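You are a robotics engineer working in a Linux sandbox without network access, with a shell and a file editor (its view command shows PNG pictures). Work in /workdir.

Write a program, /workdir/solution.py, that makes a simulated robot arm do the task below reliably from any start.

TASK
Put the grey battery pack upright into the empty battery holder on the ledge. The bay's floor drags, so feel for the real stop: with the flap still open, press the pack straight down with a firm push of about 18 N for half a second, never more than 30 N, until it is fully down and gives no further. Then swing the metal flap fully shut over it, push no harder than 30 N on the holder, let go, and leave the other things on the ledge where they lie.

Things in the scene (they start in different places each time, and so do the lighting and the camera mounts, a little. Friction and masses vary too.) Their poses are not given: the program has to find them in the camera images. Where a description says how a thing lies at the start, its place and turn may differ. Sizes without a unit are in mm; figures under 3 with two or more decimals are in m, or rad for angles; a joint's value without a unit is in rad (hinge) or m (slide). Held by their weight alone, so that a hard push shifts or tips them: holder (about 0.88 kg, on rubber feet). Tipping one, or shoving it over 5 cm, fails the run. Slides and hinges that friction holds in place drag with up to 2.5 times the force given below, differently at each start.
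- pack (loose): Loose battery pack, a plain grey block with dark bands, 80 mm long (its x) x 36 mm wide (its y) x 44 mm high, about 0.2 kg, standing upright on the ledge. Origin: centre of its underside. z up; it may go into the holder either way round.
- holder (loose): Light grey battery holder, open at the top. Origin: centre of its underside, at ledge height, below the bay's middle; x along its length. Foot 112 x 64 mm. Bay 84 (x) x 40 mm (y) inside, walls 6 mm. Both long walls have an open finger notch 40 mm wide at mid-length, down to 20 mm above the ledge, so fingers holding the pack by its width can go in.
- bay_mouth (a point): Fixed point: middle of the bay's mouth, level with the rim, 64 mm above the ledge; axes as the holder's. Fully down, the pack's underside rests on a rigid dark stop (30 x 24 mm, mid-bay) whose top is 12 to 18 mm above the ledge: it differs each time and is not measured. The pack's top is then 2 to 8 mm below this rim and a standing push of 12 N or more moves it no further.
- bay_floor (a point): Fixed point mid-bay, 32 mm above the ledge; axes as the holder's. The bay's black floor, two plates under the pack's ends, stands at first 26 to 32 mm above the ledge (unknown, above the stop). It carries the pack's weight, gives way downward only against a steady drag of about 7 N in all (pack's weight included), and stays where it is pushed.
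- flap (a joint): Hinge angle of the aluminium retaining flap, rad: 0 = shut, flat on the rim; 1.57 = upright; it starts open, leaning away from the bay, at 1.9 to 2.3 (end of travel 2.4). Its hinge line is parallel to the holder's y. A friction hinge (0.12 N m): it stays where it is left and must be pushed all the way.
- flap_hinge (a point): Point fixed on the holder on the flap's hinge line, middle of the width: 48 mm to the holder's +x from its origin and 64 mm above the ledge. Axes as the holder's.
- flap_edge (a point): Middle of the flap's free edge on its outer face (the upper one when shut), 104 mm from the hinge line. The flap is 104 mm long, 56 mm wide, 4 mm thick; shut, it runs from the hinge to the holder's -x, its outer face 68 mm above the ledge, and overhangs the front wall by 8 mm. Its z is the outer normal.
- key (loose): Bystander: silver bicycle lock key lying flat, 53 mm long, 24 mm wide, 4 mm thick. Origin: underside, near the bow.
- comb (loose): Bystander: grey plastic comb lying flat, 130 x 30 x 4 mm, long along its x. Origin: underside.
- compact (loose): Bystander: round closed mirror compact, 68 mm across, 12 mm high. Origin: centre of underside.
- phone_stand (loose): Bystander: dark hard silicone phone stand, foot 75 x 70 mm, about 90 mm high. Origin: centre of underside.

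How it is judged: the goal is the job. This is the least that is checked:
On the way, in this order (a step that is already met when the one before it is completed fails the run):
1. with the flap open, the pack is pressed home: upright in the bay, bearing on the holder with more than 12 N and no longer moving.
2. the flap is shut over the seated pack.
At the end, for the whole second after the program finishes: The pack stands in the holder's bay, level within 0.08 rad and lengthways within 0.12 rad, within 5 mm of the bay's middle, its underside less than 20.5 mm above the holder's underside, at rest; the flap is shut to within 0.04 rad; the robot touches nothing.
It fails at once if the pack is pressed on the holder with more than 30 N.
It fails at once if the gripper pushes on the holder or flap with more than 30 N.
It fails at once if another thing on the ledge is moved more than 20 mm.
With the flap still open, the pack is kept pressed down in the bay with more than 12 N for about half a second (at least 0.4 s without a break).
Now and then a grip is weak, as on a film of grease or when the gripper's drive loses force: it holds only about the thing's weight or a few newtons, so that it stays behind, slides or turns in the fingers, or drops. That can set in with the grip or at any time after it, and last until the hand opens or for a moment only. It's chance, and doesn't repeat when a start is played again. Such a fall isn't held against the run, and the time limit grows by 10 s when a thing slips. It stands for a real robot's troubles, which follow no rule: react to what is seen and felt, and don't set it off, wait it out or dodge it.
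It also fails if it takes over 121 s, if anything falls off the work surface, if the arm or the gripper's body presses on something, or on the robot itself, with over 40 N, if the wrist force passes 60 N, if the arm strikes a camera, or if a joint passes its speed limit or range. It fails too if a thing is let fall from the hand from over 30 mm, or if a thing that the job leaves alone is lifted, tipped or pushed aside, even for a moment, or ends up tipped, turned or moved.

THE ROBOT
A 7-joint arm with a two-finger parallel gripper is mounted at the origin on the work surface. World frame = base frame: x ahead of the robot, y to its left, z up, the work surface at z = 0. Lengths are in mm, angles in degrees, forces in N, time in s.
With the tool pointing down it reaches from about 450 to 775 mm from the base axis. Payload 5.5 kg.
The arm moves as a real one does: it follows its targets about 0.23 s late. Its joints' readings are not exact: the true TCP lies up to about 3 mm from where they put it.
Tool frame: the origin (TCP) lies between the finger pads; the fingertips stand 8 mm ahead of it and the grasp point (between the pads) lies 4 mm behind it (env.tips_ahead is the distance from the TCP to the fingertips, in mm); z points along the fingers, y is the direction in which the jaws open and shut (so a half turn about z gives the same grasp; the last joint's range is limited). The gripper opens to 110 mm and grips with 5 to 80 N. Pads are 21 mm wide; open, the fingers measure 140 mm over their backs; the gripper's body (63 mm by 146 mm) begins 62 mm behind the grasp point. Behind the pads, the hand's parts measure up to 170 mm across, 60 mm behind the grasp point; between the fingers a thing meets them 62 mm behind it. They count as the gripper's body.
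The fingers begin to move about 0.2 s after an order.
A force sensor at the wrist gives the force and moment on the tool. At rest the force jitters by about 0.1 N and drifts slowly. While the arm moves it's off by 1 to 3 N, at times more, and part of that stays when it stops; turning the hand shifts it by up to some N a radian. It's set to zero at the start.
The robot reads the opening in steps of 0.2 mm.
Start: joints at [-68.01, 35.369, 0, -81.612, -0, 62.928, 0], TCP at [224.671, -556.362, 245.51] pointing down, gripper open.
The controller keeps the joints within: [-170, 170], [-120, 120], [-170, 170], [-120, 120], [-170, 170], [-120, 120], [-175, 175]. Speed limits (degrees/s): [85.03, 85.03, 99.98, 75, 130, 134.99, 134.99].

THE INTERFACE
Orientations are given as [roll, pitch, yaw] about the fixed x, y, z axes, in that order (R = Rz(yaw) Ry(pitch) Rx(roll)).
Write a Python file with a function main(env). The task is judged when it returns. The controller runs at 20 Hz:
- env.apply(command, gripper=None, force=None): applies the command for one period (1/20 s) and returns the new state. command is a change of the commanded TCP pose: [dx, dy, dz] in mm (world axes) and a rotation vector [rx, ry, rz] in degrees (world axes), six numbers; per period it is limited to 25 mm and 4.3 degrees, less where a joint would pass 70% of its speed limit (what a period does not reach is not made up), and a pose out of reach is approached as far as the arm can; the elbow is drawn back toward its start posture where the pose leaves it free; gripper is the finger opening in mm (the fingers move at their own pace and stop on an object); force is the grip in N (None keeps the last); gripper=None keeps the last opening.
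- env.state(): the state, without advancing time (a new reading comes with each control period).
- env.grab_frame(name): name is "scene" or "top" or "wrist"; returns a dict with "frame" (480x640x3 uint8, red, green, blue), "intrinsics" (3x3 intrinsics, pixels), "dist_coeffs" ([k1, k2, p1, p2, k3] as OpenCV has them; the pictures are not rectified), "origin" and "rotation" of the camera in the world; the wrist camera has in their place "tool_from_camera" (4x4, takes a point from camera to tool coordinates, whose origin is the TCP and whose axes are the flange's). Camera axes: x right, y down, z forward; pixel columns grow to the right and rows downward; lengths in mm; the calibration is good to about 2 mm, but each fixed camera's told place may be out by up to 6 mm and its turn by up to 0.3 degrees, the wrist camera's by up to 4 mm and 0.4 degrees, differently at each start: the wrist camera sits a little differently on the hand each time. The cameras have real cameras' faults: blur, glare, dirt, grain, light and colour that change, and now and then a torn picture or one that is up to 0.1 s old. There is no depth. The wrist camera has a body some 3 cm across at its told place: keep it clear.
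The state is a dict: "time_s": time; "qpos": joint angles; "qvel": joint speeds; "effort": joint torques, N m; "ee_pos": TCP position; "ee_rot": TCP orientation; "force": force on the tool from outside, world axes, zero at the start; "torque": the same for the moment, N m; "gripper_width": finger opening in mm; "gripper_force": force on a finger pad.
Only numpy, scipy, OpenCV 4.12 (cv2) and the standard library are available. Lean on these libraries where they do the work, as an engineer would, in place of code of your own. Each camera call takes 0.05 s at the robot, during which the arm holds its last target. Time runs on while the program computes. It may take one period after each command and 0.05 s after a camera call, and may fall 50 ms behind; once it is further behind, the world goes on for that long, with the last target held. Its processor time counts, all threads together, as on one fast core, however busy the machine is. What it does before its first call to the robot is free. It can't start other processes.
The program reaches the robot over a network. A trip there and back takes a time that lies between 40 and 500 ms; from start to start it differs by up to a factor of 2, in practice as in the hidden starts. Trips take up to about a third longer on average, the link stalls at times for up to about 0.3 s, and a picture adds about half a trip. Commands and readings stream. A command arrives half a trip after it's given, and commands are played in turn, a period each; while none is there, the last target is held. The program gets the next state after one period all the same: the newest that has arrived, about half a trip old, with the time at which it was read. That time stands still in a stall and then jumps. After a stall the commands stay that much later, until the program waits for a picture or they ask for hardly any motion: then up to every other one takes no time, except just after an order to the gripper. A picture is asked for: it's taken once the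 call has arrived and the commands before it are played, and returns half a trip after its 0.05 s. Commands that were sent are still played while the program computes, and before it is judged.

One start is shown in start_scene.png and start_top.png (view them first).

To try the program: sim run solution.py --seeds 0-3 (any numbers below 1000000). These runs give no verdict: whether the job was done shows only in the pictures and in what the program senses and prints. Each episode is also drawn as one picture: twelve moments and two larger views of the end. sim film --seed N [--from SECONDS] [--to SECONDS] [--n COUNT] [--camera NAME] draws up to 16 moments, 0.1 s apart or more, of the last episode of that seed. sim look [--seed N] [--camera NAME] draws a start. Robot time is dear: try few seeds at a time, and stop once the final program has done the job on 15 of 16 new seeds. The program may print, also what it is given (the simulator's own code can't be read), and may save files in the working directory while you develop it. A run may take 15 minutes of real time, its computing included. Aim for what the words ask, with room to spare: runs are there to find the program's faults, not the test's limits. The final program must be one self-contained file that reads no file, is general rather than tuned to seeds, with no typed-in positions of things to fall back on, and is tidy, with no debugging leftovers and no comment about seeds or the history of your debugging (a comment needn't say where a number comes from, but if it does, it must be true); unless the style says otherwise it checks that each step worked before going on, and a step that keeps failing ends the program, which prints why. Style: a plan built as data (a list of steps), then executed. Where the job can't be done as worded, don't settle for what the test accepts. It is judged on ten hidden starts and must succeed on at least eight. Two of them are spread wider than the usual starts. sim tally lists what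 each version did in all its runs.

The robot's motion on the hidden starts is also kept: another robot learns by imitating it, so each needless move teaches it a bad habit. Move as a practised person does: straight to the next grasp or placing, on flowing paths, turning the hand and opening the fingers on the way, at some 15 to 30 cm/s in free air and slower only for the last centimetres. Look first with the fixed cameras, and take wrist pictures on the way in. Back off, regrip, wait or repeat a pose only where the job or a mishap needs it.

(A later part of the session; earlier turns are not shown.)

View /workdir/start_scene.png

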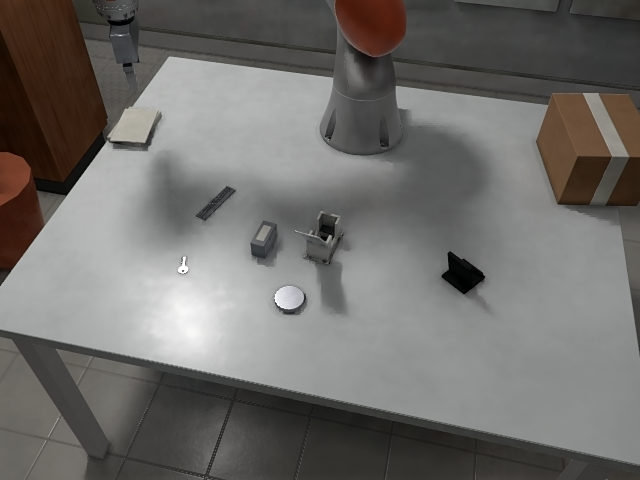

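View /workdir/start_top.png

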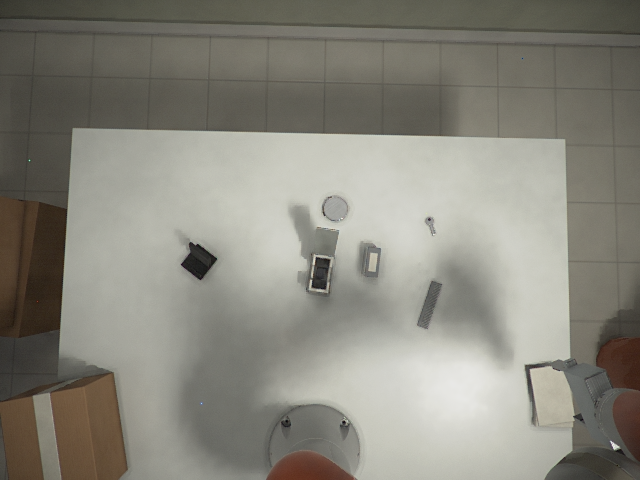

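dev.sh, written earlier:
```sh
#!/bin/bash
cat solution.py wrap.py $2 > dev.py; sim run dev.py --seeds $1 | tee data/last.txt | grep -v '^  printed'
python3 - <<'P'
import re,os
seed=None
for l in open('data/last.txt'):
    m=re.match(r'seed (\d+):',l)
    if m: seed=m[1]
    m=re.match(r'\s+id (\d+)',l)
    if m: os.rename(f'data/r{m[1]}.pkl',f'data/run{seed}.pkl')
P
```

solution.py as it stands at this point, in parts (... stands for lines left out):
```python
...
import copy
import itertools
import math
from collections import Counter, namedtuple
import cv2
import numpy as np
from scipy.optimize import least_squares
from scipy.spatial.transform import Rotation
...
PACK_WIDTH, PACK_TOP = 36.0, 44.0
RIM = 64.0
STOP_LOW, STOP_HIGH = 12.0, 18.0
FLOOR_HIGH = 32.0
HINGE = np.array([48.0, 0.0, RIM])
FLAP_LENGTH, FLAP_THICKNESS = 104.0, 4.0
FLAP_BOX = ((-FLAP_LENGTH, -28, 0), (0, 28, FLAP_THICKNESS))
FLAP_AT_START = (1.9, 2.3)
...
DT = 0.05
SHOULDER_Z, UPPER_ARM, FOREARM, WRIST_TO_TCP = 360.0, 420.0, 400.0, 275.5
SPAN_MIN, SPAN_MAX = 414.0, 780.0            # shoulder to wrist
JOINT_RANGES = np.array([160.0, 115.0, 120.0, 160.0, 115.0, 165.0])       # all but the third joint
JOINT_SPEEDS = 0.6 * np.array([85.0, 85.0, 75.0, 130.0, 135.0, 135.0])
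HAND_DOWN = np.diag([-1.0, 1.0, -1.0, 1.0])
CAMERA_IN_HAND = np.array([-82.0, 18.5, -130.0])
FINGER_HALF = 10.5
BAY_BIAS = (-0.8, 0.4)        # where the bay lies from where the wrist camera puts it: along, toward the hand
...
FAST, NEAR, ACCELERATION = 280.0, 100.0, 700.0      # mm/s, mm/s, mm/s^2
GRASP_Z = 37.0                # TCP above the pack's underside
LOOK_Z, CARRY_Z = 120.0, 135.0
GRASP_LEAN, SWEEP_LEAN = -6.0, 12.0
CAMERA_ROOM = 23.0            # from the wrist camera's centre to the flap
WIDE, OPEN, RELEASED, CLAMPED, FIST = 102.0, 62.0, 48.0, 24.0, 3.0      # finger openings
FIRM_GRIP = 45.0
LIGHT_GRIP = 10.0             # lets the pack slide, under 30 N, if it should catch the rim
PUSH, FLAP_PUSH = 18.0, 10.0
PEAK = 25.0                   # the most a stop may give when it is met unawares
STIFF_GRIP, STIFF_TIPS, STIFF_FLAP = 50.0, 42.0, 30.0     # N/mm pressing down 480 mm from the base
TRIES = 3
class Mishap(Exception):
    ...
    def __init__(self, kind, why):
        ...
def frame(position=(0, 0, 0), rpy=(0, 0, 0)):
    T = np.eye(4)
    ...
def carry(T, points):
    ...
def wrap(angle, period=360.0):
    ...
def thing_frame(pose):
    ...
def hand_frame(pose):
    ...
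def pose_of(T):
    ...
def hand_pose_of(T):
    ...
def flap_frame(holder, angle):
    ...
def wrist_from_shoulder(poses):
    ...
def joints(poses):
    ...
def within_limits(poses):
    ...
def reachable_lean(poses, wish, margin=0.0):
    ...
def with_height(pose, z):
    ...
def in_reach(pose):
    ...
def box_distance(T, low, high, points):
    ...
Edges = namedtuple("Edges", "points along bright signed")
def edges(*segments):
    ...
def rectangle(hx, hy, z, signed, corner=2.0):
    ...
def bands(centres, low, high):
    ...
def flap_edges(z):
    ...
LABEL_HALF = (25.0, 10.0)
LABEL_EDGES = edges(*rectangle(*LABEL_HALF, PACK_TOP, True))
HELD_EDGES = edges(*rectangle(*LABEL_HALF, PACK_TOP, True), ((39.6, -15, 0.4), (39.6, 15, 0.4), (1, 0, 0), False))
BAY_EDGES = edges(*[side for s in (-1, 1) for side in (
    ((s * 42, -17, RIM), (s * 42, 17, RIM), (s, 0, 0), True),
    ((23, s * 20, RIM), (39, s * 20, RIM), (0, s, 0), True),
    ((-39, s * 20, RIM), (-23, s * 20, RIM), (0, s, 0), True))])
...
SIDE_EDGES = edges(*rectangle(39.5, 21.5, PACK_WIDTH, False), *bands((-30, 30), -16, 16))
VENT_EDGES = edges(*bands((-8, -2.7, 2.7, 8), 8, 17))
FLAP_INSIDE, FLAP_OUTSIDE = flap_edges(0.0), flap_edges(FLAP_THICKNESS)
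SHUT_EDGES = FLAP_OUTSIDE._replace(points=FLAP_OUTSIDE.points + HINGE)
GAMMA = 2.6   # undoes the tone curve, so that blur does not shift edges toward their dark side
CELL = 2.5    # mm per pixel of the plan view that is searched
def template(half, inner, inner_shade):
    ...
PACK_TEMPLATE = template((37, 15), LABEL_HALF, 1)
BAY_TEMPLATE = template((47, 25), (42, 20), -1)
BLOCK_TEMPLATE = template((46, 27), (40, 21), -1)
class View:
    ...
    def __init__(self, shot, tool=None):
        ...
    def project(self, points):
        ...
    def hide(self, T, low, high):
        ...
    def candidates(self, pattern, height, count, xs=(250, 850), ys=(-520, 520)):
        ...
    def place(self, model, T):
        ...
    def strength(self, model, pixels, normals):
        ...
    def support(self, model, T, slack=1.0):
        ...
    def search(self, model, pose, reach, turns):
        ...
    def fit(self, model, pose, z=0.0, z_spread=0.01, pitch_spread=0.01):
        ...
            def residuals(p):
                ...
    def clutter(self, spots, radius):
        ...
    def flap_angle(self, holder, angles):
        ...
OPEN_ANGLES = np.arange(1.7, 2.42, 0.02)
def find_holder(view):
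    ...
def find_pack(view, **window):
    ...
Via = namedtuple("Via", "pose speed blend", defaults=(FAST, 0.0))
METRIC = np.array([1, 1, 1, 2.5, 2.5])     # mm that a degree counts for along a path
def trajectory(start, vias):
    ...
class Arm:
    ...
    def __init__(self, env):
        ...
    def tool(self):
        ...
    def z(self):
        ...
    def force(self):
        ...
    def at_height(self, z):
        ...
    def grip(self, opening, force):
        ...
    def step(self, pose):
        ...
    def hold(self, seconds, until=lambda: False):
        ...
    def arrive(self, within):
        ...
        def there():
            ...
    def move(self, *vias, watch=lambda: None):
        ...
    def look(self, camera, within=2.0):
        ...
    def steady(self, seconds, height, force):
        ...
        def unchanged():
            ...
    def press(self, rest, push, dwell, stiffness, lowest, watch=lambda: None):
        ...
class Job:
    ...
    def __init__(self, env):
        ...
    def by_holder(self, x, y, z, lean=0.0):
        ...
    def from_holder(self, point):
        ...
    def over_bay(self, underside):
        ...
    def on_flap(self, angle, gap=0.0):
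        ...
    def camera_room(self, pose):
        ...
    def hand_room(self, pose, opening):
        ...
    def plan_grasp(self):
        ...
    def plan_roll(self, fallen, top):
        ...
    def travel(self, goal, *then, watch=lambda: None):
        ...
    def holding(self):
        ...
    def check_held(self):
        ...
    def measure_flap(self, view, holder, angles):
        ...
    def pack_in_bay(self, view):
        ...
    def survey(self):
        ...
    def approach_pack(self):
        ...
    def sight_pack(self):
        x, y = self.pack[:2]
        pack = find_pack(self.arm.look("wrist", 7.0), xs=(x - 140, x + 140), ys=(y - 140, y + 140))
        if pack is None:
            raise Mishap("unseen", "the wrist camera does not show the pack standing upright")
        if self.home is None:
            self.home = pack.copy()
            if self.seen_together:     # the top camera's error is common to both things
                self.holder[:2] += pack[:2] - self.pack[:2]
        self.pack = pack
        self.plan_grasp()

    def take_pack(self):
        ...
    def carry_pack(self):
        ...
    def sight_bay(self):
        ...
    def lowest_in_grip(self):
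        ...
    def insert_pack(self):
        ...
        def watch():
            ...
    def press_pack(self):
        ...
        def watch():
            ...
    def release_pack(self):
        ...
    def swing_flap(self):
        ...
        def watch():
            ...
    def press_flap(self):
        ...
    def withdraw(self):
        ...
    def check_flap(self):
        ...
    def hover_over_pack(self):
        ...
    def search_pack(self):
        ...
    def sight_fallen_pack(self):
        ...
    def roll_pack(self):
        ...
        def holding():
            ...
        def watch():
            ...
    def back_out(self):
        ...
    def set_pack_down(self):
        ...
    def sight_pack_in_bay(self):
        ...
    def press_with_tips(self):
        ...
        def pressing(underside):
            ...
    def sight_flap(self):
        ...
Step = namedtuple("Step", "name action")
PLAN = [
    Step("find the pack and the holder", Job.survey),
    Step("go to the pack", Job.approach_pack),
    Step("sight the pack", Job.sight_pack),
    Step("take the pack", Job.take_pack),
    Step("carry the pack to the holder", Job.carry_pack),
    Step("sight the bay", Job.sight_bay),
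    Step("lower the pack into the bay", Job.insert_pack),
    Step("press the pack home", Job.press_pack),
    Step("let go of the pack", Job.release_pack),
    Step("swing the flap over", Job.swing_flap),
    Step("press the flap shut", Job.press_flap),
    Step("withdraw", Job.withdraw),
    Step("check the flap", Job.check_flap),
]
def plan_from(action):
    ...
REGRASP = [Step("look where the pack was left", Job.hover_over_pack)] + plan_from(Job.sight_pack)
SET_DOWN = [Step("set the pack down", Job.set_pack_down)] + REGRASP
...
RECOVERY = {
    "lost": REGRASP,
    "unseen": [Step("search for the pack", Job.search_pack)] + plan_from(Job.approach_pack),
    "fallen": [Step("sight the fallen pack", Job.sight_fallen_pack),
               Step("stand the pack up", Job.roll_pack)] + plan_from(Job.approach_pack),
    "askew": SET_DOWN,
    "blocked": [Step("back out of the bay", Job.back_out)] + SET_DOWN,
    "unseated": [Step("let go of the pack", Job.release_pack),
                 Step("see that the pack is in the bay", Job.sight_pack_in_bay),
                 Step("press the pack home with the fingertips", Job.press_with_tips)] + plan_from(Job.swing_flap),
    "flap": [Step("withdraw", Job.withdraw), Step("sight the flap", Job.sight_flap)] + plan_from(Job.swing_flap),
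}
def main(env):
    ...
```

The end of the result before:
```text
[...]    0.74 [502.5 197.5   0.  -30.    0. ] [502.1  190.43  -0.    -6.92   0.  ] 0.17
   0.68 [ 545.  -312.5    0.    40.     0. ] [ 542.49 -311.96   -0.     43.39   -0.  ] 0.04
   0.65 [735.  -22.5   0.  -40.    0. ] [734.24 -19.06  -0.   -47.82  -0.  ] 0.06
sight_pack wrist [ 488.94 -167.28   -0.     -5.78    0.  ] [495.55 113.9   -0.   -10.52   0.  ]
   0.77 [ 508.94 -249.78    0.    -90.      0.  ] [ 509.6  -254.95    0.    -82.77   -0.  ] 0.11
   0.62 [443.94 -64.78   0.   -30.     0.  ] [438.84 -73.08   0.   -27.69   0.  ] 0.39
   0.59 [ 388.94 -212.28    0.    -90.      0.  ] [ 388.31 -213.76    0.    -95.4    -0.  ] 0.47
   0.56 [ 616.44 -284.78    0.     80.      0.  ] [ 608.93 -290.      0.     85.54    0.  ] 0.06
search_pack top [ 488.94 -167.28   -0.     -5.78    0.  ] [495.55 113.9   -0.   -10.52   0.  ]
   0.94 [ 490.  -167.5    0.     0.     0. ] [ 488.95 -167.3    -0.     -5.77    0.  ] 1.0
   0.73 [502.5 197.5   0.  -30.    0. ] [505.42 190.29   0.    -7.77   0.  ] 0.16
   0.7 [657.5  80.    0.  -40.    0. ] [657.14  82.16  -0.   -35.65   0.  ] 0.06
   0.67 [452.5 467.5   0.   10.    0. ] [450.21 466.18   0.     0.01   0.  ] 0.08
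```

```bash
cd /workdir && cat > t20.py <<'P'
import pickle,numpy as np,cv2,glob,time
from solution import *
np.set_printoptions(suppress=True,precision=2)
rows=[]
for fn in sorted(glob.glob('data/run*.pkl')):
    P=pickle.load(open(fn,'rb'))
    for nm,cam,f,st,j in P['pics']:
        if nm!='sight_pack' or cam!='wrist' or j.get('pack') is None: continue
        v=View(f,frame(st['ee_pos'],st['ee_rot'])); e=np.array(j['pack'],float)
        if len(e)!=5: continue
        w=dict(xs=(e[0]-140,e[0]+140),ys=(e[1]-140,e[1]+140))
        t=time.process_time()
        q,s=v.fit(LABEL_EDGES,v.search(LABEL_EDGES,e,18,range(-6,7,2))); t=time.process_time()-t
        c=[(round(m,2),round(v.fit(LABEL_EDGES,v.search(LABEL_EDGES,p,5,range(-8,9,2)))[1],2)) for m,p in v.candidates(PACK_TEMPLATE,PACK_TOP,8,**w)]
        k=int(np.argmax([x[1] for x in c]))
        print(fn[8:-4],(q-e)[[0,1,3]],round(s,2),'t',round(t,3),'| rank',k,c[k],'next',sorted(x[1] for x in c)[-2])
P
python3 t20.py
```

View /workdir/v.png

```text
1020 [ 4.43  7.02 -0.34] 1.0 t 0.029 | rank 0 (0.79, 1.0) next 0.74
1021 [-1.84 -3.7  -0.65] 1.0 t 0.037 | rank 0 (0.95, 1.0) next 0.54
1022 [ 4.78  3.31 -0.03] 1.0 t 0.028 | rank 0 (0.92, 1.0) next 0.52
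1023 [ 4.82  6.81 -0.6 ] 1.0 t 0.036 | rank 0 (0.78, 1.0) next 0.64
1024 [ 6.54 -1.97 -0.33] 1.0 t 0.031 | rank 0 (0.96, 1.0) next 0.59
1025 [ 3.55  2.93 -0.64] 1.0 t 0.033 | rank 0 (0.89, 1.0) next 0.52
1025 [-17.82 -16.44 -18.21] 1.0 t 0.036 | rank 0 (0.92, 1.0) next 0.42
1025 [-2.29  3.71  0.13] 1.0 t 0.028 | rank 0 (0.91, 1.0) next 0.6
104 [ 6.25  0.44 -0.6 ] 0.98 t 0.024 | rank 5 (0.55, 0.5) next 0.48
12 [ 3.31 -6.87 -0.31] 1.0 t 0.045 | rank 0 (0.9, 1.0) next 0.53
13 [-1.64 -2.79 -0.83] 1.0 t 0.024 | rank 0 (0.9, 1.0) next 0.5
2 [-3.71  3.45 -0.72] 1.0 t 0.025 | rank 0 (0.94, 1.0) next 0.67
20 [ 4.86  7.37 -0.27] 1.0 t 0.03 | rank 0 (0.8, 1.0) next 0.74
21 [-1.89 -3.72 -0.58] 1.0 t 0.028 | rank 0 (0.95, 1.0) next 0.54
22 [ 4.78  3.31 -0.03] 1.0 t 0.026 | rank 0 (0.92, 1.0) next 0.52
23 [ 4.56  6.62 -0.63] 1.0 t 0.032 | rank 0 (0.77, 1.0) next 0.63
24 [ 6.39 -2.08 -0.36] 1.0 t 0.028 | rank 0 (0.96, 1.0) next 0.58
25 [ 3.55  2.93 -0.64] 1.0 t 0.037 | rank 0 (0.89, 1.0) next 0.52
25 [-17.82 -16.44 -18.21] 1.0 t 0.052 | rank 0 (0.92, 1.0) next 0.42
25 [-2.29  3.71  0.13] 1.0 t 0.038 | rank 0 (0.91, 1.0) next 0.6
26 [ 6.23 -2.39 -0.54] 1.0 t 0.025 | rank 0 (0.88, 1.0) next 0.52
30 [ 8.32  0.95 -0.66] 1.0 t 0.03 | rank 0 (0.94, 1.0) next 0.54
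30 [1.2  0.25 0.11] 1.0 t 0.034 | rank 0 (0.95, 1.0) next 0.27
31 [-1.67 -2.51 -0.25] 1.0 t 0.035 | rank 0 (0.74, 1.0) next 0.47
31 [ 19.3  -19.16   2.02] 0.12 t 0.031 | rank 5 (0.55, 0.36) next 0.3
31 [ 1.66  3.23 -0.02] 1.0 t 0.022 | rank 0 (0.78, 1.0) next 0.46
32 [ 3.24 -6.46 -1.  ] 1.0 t 0.039 | rank 0 (0.87, 1.0) next 0.51
33 [ 8.42  1.56 -0.79] 1.0 t 0.037 | rank 0 (0.85, 1.0) next 0.47
33 [-2.42  1.26 -0.23] 1.0 t 0.032 | rank 0 (0.86, 1.0) next 0.53
34 [ 4.16  8.03 -0.95] 1.0 t 0.032 | rank 0 (0.94, 1.0) next 0.47
35 [ 4.01  1.06 -0.27] 1.0 t 0.032 | rank 0 (0.87, 1.0) next 0.37
35 [ 0.78 -1.21  0.36] 1.0 t 0.03 | rank 0 (0.89, 1.0) next 0.55
36 [ 5.84  2.16 -0.62] 1.0 t 0.033 | rank 0 (0.93, 1.0) next 0.63
36 [  9.26 -20.24   1.07] 0.38 t 0.044 | rank 4 (0.63, 0.62) next 0.38
36 [ -2.38 -13.24   0.75] 1.0 t 0.033 | rank 0 (0.93, 1.0) next 0.63
37 [ 0.83 -0.46 -0.83] 1.0 t 0.032 | rank 0 (0.92, 1.0) next 0.58
37 [-8.5  16.28  4.87] 0.24 t 0.045 | rank 1 (0.71, 0.64) next 0.59
37 [10.06  2.   -0.01] 1.0 t 0.029 | rank 0 (0.92, 1.0) next 0.51
38 [-2.57 -2.84 -0.85] 1.0 t 0.028 | rank 0 (0.95, 1.0) next 0.57
38 [ 9.16 -9.54 -0.43] 0.43 t 0.036 | rank 0 (0.72, 0.57) next 0.47
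38 [-0.86 -7.42  0.26] 1.0 t 0.03 | rank 0 (0.95, 1.0) next 0.59
39 [ 1.49  0.91 -0.53] 1.0 t 0.03 | rank 0 (0.81, 1.0) next 0.35
39 [-17.48  13.04   0.42] 0.26 t 0.033 | rank 0 (0.66, 0.63) next 0.52
39 [ 3.22 -3.33  0.05] 1.0 t 0.024 | rank 0 (0.9, 1.0) next 0.43
40 [12.28  7.51 -0.19] 1.0 t 0.022 | rank 0 (0.93, 1.0) next 0.52
41 [ 8.33 -4.12 -0.56] 1.0 t 0.028 | rank 0 (0.92, 1.0) next 0.58
42 [3.54 1.91 0.02] 1.0 t 0.031 | rank 0 (0.92, 1.0) next 0.48
43 [ 8.6  -0.11 -1.24] 1.0 t 0.034 | rank 0 (0.84, 1.0) next 0.56
44 [ 1.85  1.66 -0.37] 1.0 t 0.047 | rank 0 (0.95, 1.0) next 0.62
44 [3.74 0.26 0.13] 1.0 t 0.045 | rank 0 (0.95, 1.0) next 0.55
45 [-3.56  6.25 -0.57] 1.0 t 0.034 | rank 0 (0.92, 1.0) next 0.46
46 [ 3.31  5.56 -0.69] 1.0 t 0.03 | rank 0 (0.91, 1.0) next 0.61
47 [-0.98 -4.38 -0.47] 1.0 t 0.031 | rank 0 (0.93, 1.0) next 0.64
7 [ 3.85  4.01 -0.59] 1.0 t 0.026 | rank 0 (0.92, 1.0) next 0.51
```

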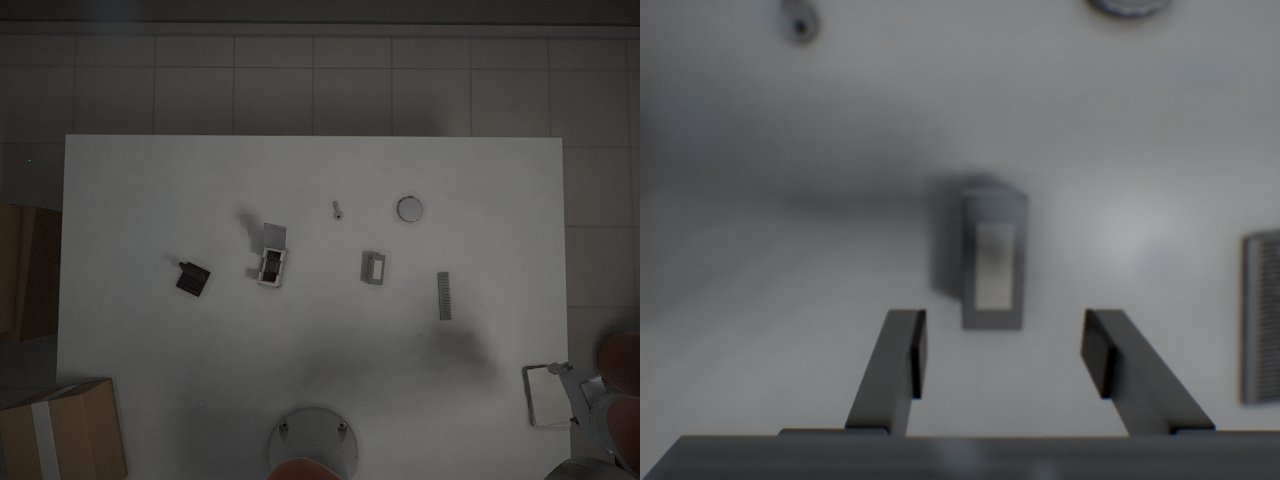

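```bash
cd /workdir && python3 - <<'P'
for fn in ('solution.py','solution_dev.py'):
    s=open(fn).read()
    old="""        x, y = self.pack[:2]
        pack = find_pack(self.arm.look("wrist", 7.0), xs=(x - 140, x + 140), ys=(y - 140, y + 140))
"""
    new="""        view = self.arm.look("wrist", 7.0)
        pack, seen = view.fit(LABEL_EDGES, view.search(LABEL_EDGES, self.pack, 20, range(-6, 7, 2)))
        if seen < 0.85:                # not where it was expected
            x, y = self.pack[:2]
            pack = find_pack(view, xs=(x - 140, x + 140), ys=(y - 140, y + 140))
"""
    assert old in s
    open(fn,'w').write(s.replace(old,new))
P
sed -i 's/cat solution.py/cat solution_dev.py/' dev.sh; ./dev.sh 104 | grep -v -e ^....id
```

```text
seed 104: ran (26.58 s, 0.56 s of it while the program computed)
  peaks (forces smoothed over 0.04 s; joint_speed as a share of its limit): {'wrist_N': 18.88, 'joint_speed': 0.59}
    pack [0.26, 2.09, 1.33, 0.3, -0.15] 1.0 holder [503.4, 116.4, 1.2, -11.2, -0.0] [1.6, 2.1, 1.2, -0.7, -0.0] 1.0 flap [2.09 0.87]
    lowest 8.0 [502.4 114.1  37.  -11.5  -6. ] (2.0543931410481417, 2.134393141048142)
    seated: underside 15.03 force [-4.8 -0.9 19.7] room 44 lean -6.0
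    flap -1.06 [ 1.2 -0.9 12.3] lean 12.0
    shut 0.89 0.39
    Done: the pack is pressed home and the flap is shut.
    survey@0.0 approach_pack@0.6 sight_pack@2.8 take_pack@3.6 carry_pack@5.3 sight_bay@6.8 insert_pack@7.8 press_pack@9.8 release_pack@16.8 swing_flap@17.3 press_flap@20.6 withdraw@23.8 check_flap@24.4
    {'insert_pack': 5.7, 'press_pack': 19.3, 'release_pack': 18.6, 'swing_flap': 7.6, 'press_flap': 14.3, 'withdraw': 12.0}
seed 104 drawn, picture: /workdir/pics/film_84_104.png
1 run
```

```bash
cd /workdir && diff <(sed '/# DEV$/d' solution_dev.py) solution.py; md5sum solution.py; sim run solution.py --seeds 110-115
```

```text
41c41
< FAST, NEAR, ACCELERATION = 280.0, 100.0, 700.0
---
> FAST, NEAR, ACCELERATION = 280.0, 100.0, 700.0      # mm/s, mm/s, mm/s^2
46c46
< WIDE, OPEN, RELEASED, CLAMPED, FIST = 102.0, 62.0, 48.0, 24.0, 3.0
---
> WIDE, OPEN, RELEASED, CLAMPED, FIST = 102.0, 62.0, 48.0, 24.0, 3.0      # finger openings
c286b20e5a377c20e2f88c1c2d8c739e  solution.py
seed 110: ran (28.87 s, 0.58 s of it while the program computed)
  peaks (forces smoothed over 0.04 s; joint_speed as a share of its limit): {'wrist_N': 19.39, 'joint_speed': 0.6}
  printed:
    Mishap in 'carry the pack to the holder': the pack has left the fingers.
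    Done: the pack is pressed home and the flap is shut.
seed 111: ran (28.83 s, 0.54 s of it while the program computed)
  peaks (forces smoothed over 0.04 s; joint_speed as a share of its limit): {'wrist_N': 18.85, 'joint_speed': 0.6}
  printed:
    Done: the pack is pressed home and the flap is shut.
seed 112: ran (26.93 s, 0.41 s of it while the program computed)
  peaks (forces smoothed over 0.04 s; joint_speed as a share of its limit): {'wrist_N': 19.17, 'joint_speed': 0.59}
  printed:
    Done: the pack is pressed home and the flap is shut.
seed 113: ran (25.56 s, 0.53 s of it while the program computed)
  peaks (forces smoothed over 0.04 s; joint_speed as a share of its limit): {'wrist_N': 20.22, 'joint_speed': 0.6}
  printed:
    Done: the pack is pressed home and the flap is shut.
seed 114: ran (31.08 s, 0.42 s of it while the program computed)
  peaks (forces smoothed over 0.04 s; joint_speed as a share of its limit): {'wrist_N': 20.55, 'joint_speed': 0.59}
  printed:
    Done: the pack is pressed home and the flap is shut.
seed 115: ran (28.97 s, 0.35 s of it while the program computed)
  peaks (forces smoothed over 0.04 s; joint_speed as a share of its limit): {'wrist_N': 20.48, 'joint_speed': 0.6}
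  printed:
    Done: the pack is pressed home and the flap is shut.
seed 110 drawn, picture: /workdir/pics/film_90_110.png
seed 111 drawn, picture: /workdir/pics/film_90_111.png
seed 112 drawn, picture: /workdir/pics/film_90_112.png
seed 113 drawn, picture: /workdir/pics/film_90_113.png
seed 114 drawn, picture: /workdir/pics/film_90_114.png
seed 115 drawn, picture: /workdir/pics/film_90_115.png
6 run
```

```bash
cd /workdir && sim run solution.py --seeds 116-120
```

View /workdir/pics/film_90_110.png

```text
seed 116: ran (33.2 s, 0.72 s of it while the program computed)
  peaks (forces smoothed over 0.04 s; joint_speed as a share of its limit): {'wrist_N': 17.68, 'joint_speed': 0.59}
  printed:
    Mishap in 'carry the pack to the holder': the pack has left the fingers.
    Mishap in 'carry the pack to the holder': the pack has left the fingers.
    Done: the pack is pressed home and the flap is shut.
seed 117: ran (30.66 s, 0.67 s of it while the program computed)
  peaks (forces smoothed over 0.04 s; joint_speed as a share of its limit): {'wrist_N': 19.1, 'joint_speed': 0.6}
  printed:
    Done: the pack is pressed home and the flap is shut.
seed 118: ran (28.33 s, 0.47 s of it while the program computed)
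  peaks (forces smoothed over 0.04 s; joint_speed as a share of its limit): {'wrist_N': 22.95, 'joint_speed': 0.6}
  printed:
    Mishap in 'carry the pack to the holder': the pack has left the fingers.
    Done: the pack is pressed home and the flap is shut.
seed 119: ran (31.31 s, 0.6 s of it while the program computed)
  peaks (forces smoothed over 0.04 s; joint_speed as a share of its limit): {'wrist_N': 19.67, 'joint_speed': 0.6}
  printed:
    Done: the pack is pressed home and the flap is shut.
seed 120: ran (32.82 s, 0.23 s of it while the program computed)
  peaks (forces smoothed over 0.04 s; joint_speed as a share of its limit): {'wrist_N': 20.82, 'joint_speed': 0.59}
  printed:
    Done: the pack is pressed home and the flap is shut.
seed 116 drawn, picture: /workdir/pics/film_95_116.png
seed 117 drawn, picture: /workdir/pics/film_95_117.png
seed 118 drawn, picture: /workdir/pics/film_95_118.png
seed 119 drawn, picture: /workdir/pics/film_95_119.png
seed 120 drawn, picture: /workdir/pics/film_95_120.png
5 run
```

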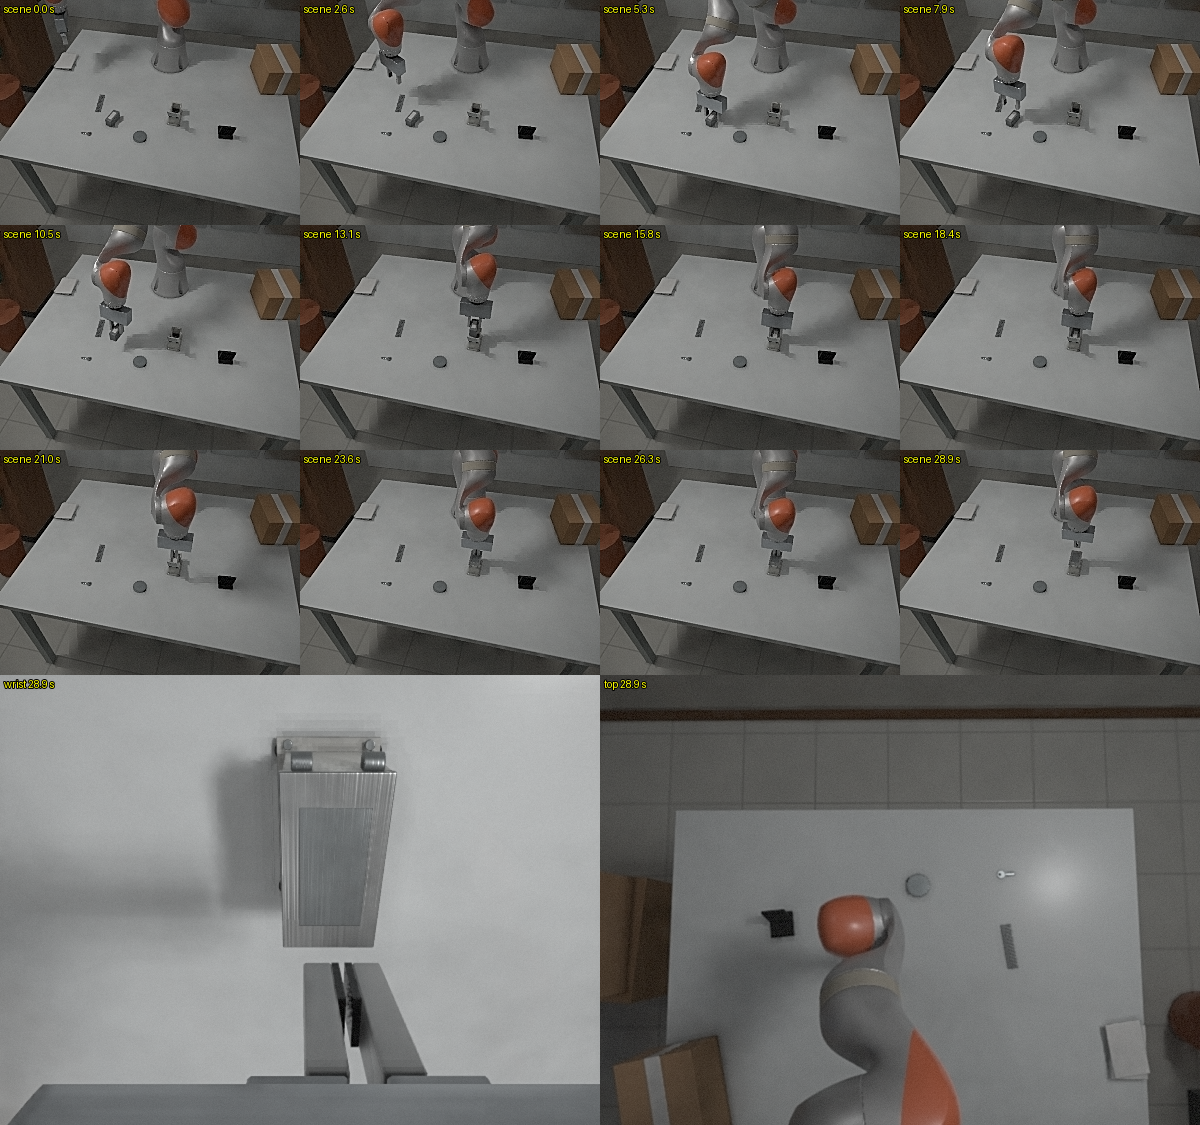

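```bash
cd /workdir && sim film --seed 116 --from 4.5 --to 15.5 --n 16 --camera wrist
```

```text
picture: /workdir/pics/part_5_116.png
```

View /workdir/pics/part_5_116.png

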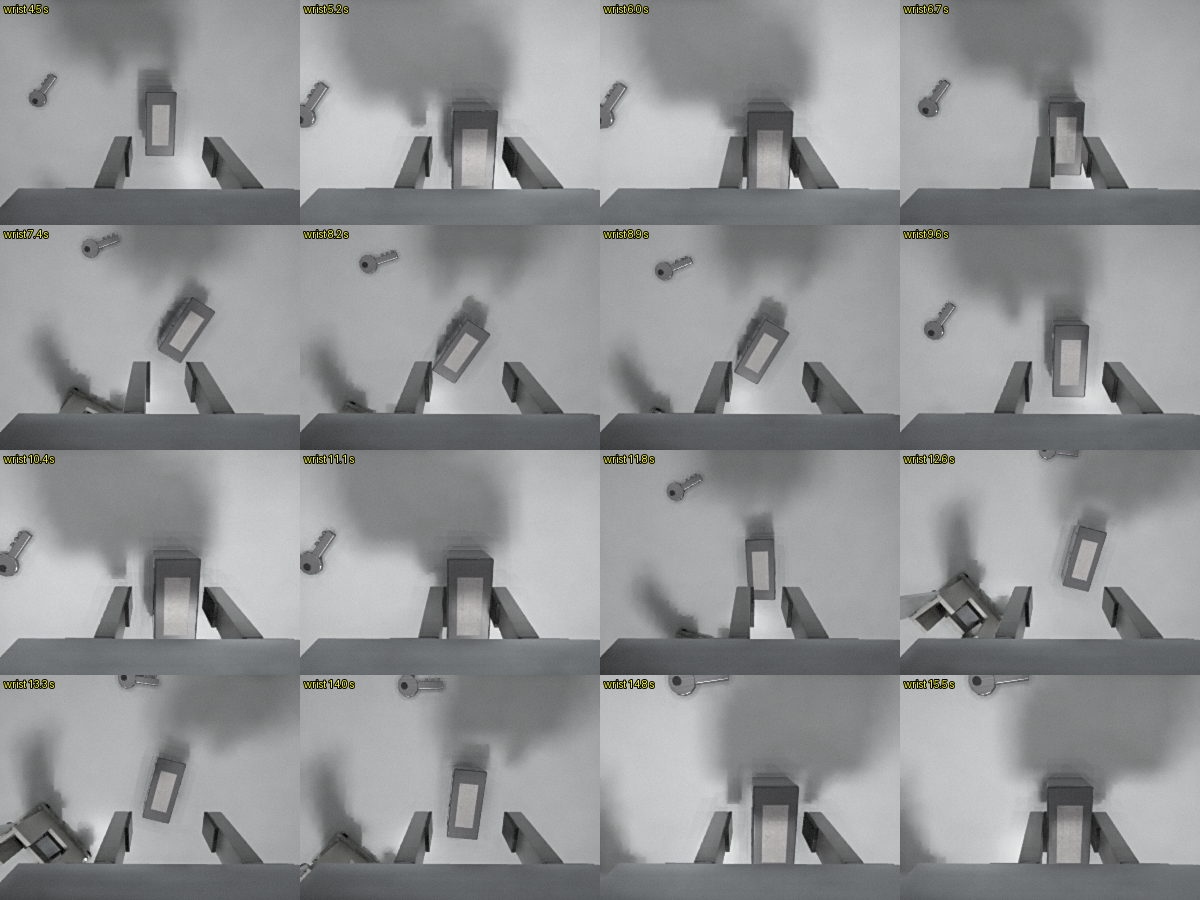

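```bash
cd /workdir && ./dev.sh 116 | grep -v -e drawn -e ^....id; sim run solution.py --seeds 121-125
```

```text
seed 116: ran (24.32 s, 0.45 s of it while the program computed)
  peaks (forces smoothed over 0.04 s; joint_speed as a share of its limit): {'wrist_N': 18.22, 'joint_speed': 0.59}
    pack [-0.31, 3.4, -0.1, -0.25, 0.1] 1.0 holder [518.2, 132.6, 0.0, 12.2, -0.0] [-0.2, 9.3, 0.0, -0.4, -0.0] 1.0 flap [1.92 0.92]
    lowest 8.0 [517.8 128.6  37.   12.4  -6. ] (1.8800000000000001, 1.9600000000000002)
    seated: underside 17.72 force [-4.8 -0.8 18.8] room 32 lean -6.0
    flap -1.16 [-1.4  0.3 13.1] lean 12.0
    shut 0.79 0.31
    Done: the pack is pressed home and the flap is shut.
    survey@0.0 approach_pack@0.5 sight_pack@3.0 take_pack@3.8 carry_pack@5.7 sight_bay@7.6 insert_pack@8.9 press_pack@10.9 release_pack@14.6 swing_flap@15.2 press_flap@18.3 withdraw@21.6 check_flap@22.1
    {'insert_pack': 6.0, 'press_pack': 19.1, 'release_pack': 17.8, 'press_flap': 15.7, 'withdraw': 12.7}
1 run
seed 121: ran (26.9 s, 0.54 s of it while the program computed)
  peaks (forces smoothed over 0.04 s; joint_speed as a share of its limit): {'wrist_N': 19.7, 'joint_speed': 0.59}
  printed:
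    Done: the pack is pressed home and the flap is shut.
seed 122: ran (27.78 s, 0.53 s of it while the program computed)
  peaks (forces smoothed over 0.04 s; joint_speed as a share of its limit): {'wrist_N': 19.34, 'joint_speed': 0.6}
  printed:
    Done: the pack is pressed home and the flap is shut.
seed 123: ran (23.12 s, 0.49 s of it while the program computed)
  peaks (forces smoothed over 0.04 s; joint_speed as a share of its limit): {'wrist_N': 16.07, 'joint_speed': 0.59}
  printed:
    Done: the pack is pressed home and the flap is shut.
seed 124: ran (32.01 s, 0.53 s of it while the program computed)
  peaks (forces smoothed over 0.04 s; joint_speed as a share of its limit): {'wrist_N': 19.36, 'joint_speed': 0.6}
  printed:
    Mishap in 'carry the pack to the holder': the pack has left the fingers.
    Done: the pack is pressed home and the flap is shut.
seed 125: ran (26.98 s, 0.35 s of it while the program computed)
  peaks (forces smoothed over 0.04 s; joint_speed as a share of its limit): {'wrist_N': 20.13, 'joint_speed': 0.6}
  printed:
    Done: the pack is pressed home and the flap is shut.
seed 121 drawn, picture: /workdir/pics/film_101_121.png
seed 122 drawn, picture: /workdir/pics/film_101_122.png
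seed 123 drawn, picture: /workdir/pics/film_101_123.png
seed 124 drawn, picture: /workdir/pics/film_101_124.png
seed 125 drawn, picture: /workdir/pics/film_101_125.png
5 run
```

```bash
cd /workdir && python3 - <<'P'
import cv2,numpy as np
T=[]
for s in range(110,126):
    n=90 if s<116 else 95 if s<121 else 101
    im=cv2.imread(f'pics/film_{n}_{s}.png')
    t=np.hstack([im[45:205,20:280],im[495:655,920:1180],cv2.resize(im[700:1050,180:480],(137,160),interpolation=cv2.INTER_AREA)])
    t=cv2.convertScaleAbs(t,alpha=1.3); cv2.putText(t,str(s),(3,155),0,.6,(0,255,255),2); T.append(t)
cv2.imwrite('v.png',np.vstack([np.hstack(T[i:i+2]) for i in range(0,16,2)]))
P
md5sum solution.py; sim tally | tail -12
```

View /workdir/v.png

```text
c286b20e5a377c20e2f88c1c2d8c739e  solution.py
version 18, dev.py: 3 runs, on seeds 36-37,39; peak wrist force 20 N, highest fall 70 mm, largest shift of a thing to be left alone 0 mm
version 19, dev.py: 2 runs, on seeds 37,39; peak wrist force 18 N, highest fall 70 mm, largest shift of a thing to be left alone 0 mm
version 20, dev.py: 1 runs, on seeds 34; peak wrist force 21 N, highest fall 0 mm, largest shift of a thing to be left alone 0 mm
version 21, dev.py: 1 runs, on seeds 37; peak wrist force 30 N, highest fall 70 mm, largest shift of a thing to be left alone 0 mm
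version 22, dev.py: 1 runs, on seeds 37; peak wrist force 17 N, highest fall 0 mm, largest shift of a thing to be left alone 0 mm
version 23, dev.py: 1 runs, on seeds 37; peak wrist force 36 N, highest fall 52 mm, largest shift of a thing to be left alone 0 mm
version 24, dev.py: 1 runs, on seeds 37; peak wrist force 24 N, highest fall 70 mm, largest shift of a thing to be left alone 0 mm
version 25, dev.py: 1 runs, on seeds 23; peak wrist force 17 N, highest fall 0 mm, largest shift of a thing to be left alone 0 mm
version 26, solution.py: 10 runs, on seeds 100-109; peak wrist force 21 N, highest fall 43 mm, largest shift of a thing to be left alone 0 mm
version 27, dev.py: 1 runs, on seeds 104; peak wrist force 1 N, highest fall 0 mm, largest shift of a thing to be left alone 0 mm
version 28, dev.py: 2 runs, on seeds 104,116; peak wrist force 19 N, highest fall 0 mm, largest shift of a thing to be left alone 0 mm
version 29, solution.py as it stands: 16 runs, on seeds 110-125; peak wrist force 23 N, highest fall 42 mm, largest shift of a thing to be left alone 0 mm
```

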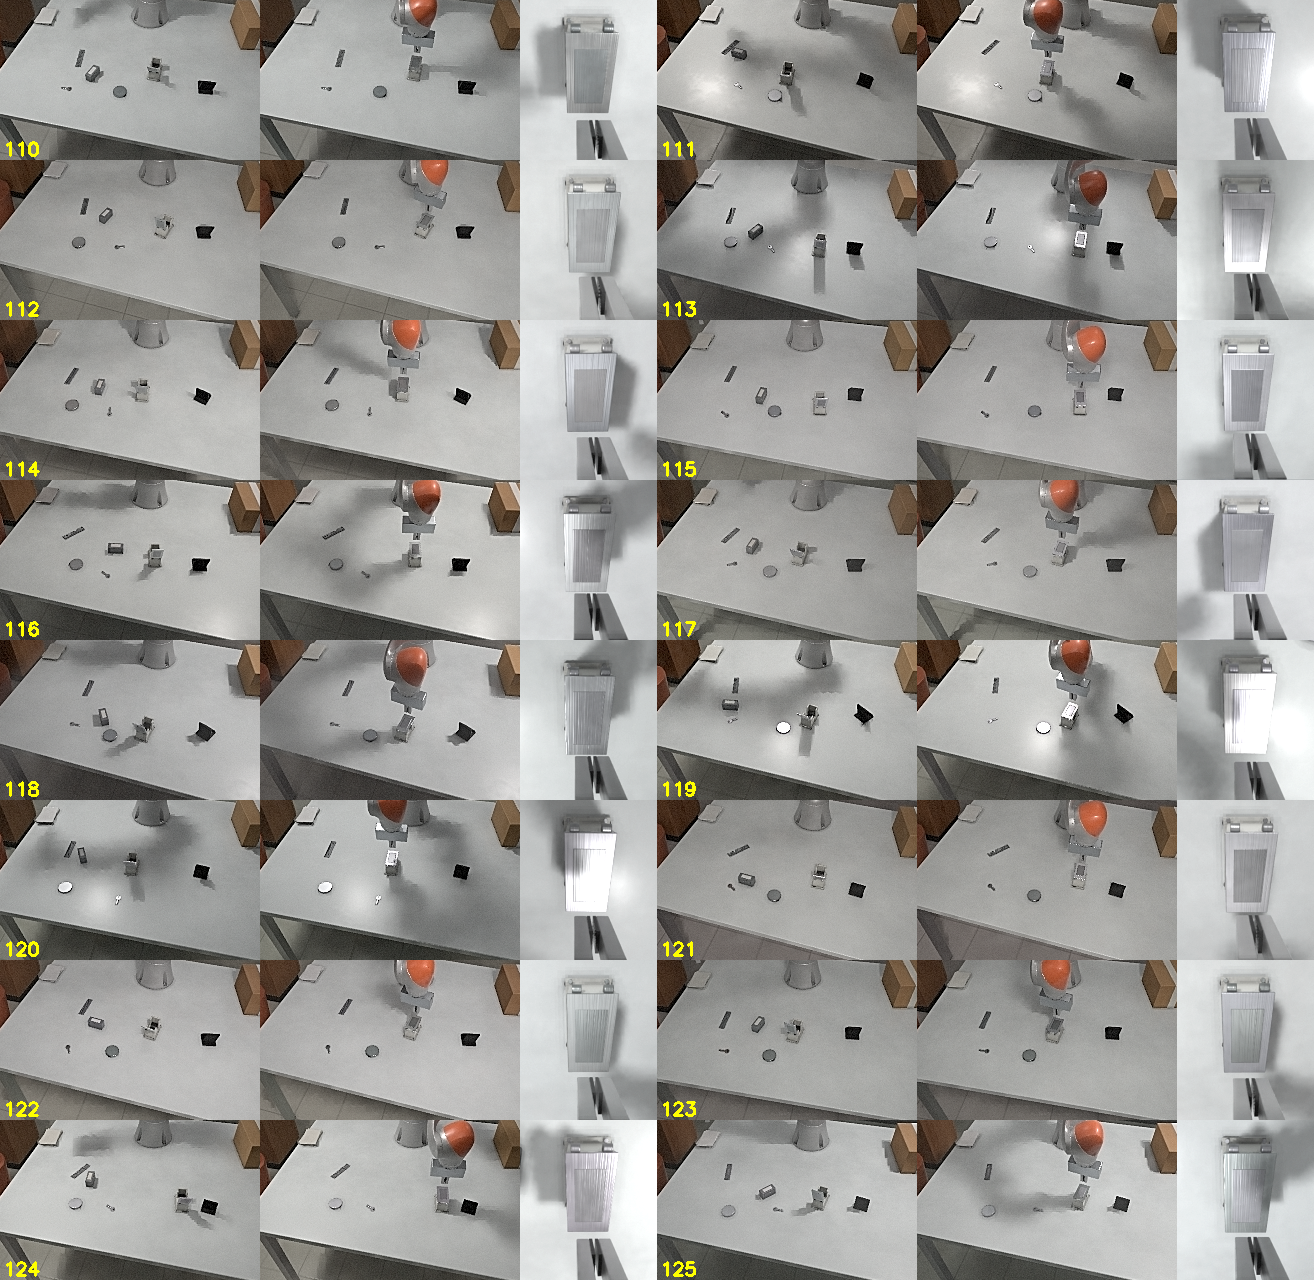

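```bash
cd /workdir && sim tally | head -22; wc -l solution.py; grep -c "DEV\|open(" solution.py
```

```text
versions 1-17: 61 runs
version 18, dev.py: 3 runs, on seeds 36-37,39; peak wrist force 20 N, highest fall 70 mm, largest shift of a thing to be left alone 0 mm
version 19, dev.py: 2 runs, on seeds 37,39; peak wrist force 18 N, highest fall 70 mm, largest shift of a thing to be left alone 0 mm
version 20, dev.py: 1 runs, on seeds 34; peak wrist force 21 N, highest fall 0 mm, largest shift of a thing to be left alone 0 mm
version 21, dev.py: 1 runs, on seeds 37; peak wrist force 30 N, highest fall 70 mm, largest shift of a thing to be left alone 0 mm
version 22, dev.py: 1 runs, on seeds 37; peak wrist force 17 N, highest fall 0 mm, largest shift of a thing to be left alone 0 mm
version 23, dev.py: 1 runs, on seeds 37; peak wrist force 36 N, highest fall 52 mm, largest shift of a thing to be left alone 0 mm
version 24, dev.py: 1 runs, on seeds 37; peak wrist force 24 N, highest fall 70 mm, largest shift of a thing to be left alone 0 mm
version 25, dev.py: 1 runs, on seeds 23; peak wrist force 17 N, highest fall 0 mm, largest shift of a thing to be left alone 0 mm
version 26, solution.py: 10 runs, on seeds 100-109; peak wrist force 21 N, highest fall 43 mm, largest shift of a thing to be left alone 0 mm
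version 27, dev.py: 1 runs, on seeds 104; peak wrist force 1 N, highest fall 0 mm, largest shift of a thing to be left alone 0 mm
version 28, dev.py: 2 runs, on seeds 104,116; peak wrist force 19 N, highest fall 0 mm, largest shift of a thing to be left alone 0 mm
version 29, solution.py as it stands: 16 runs, on seeds 110-125; peak wrist force 23 N, highest fall 42 mm, largest shift of a thing to be left alone 0 mm
1032 solution.py
0
```

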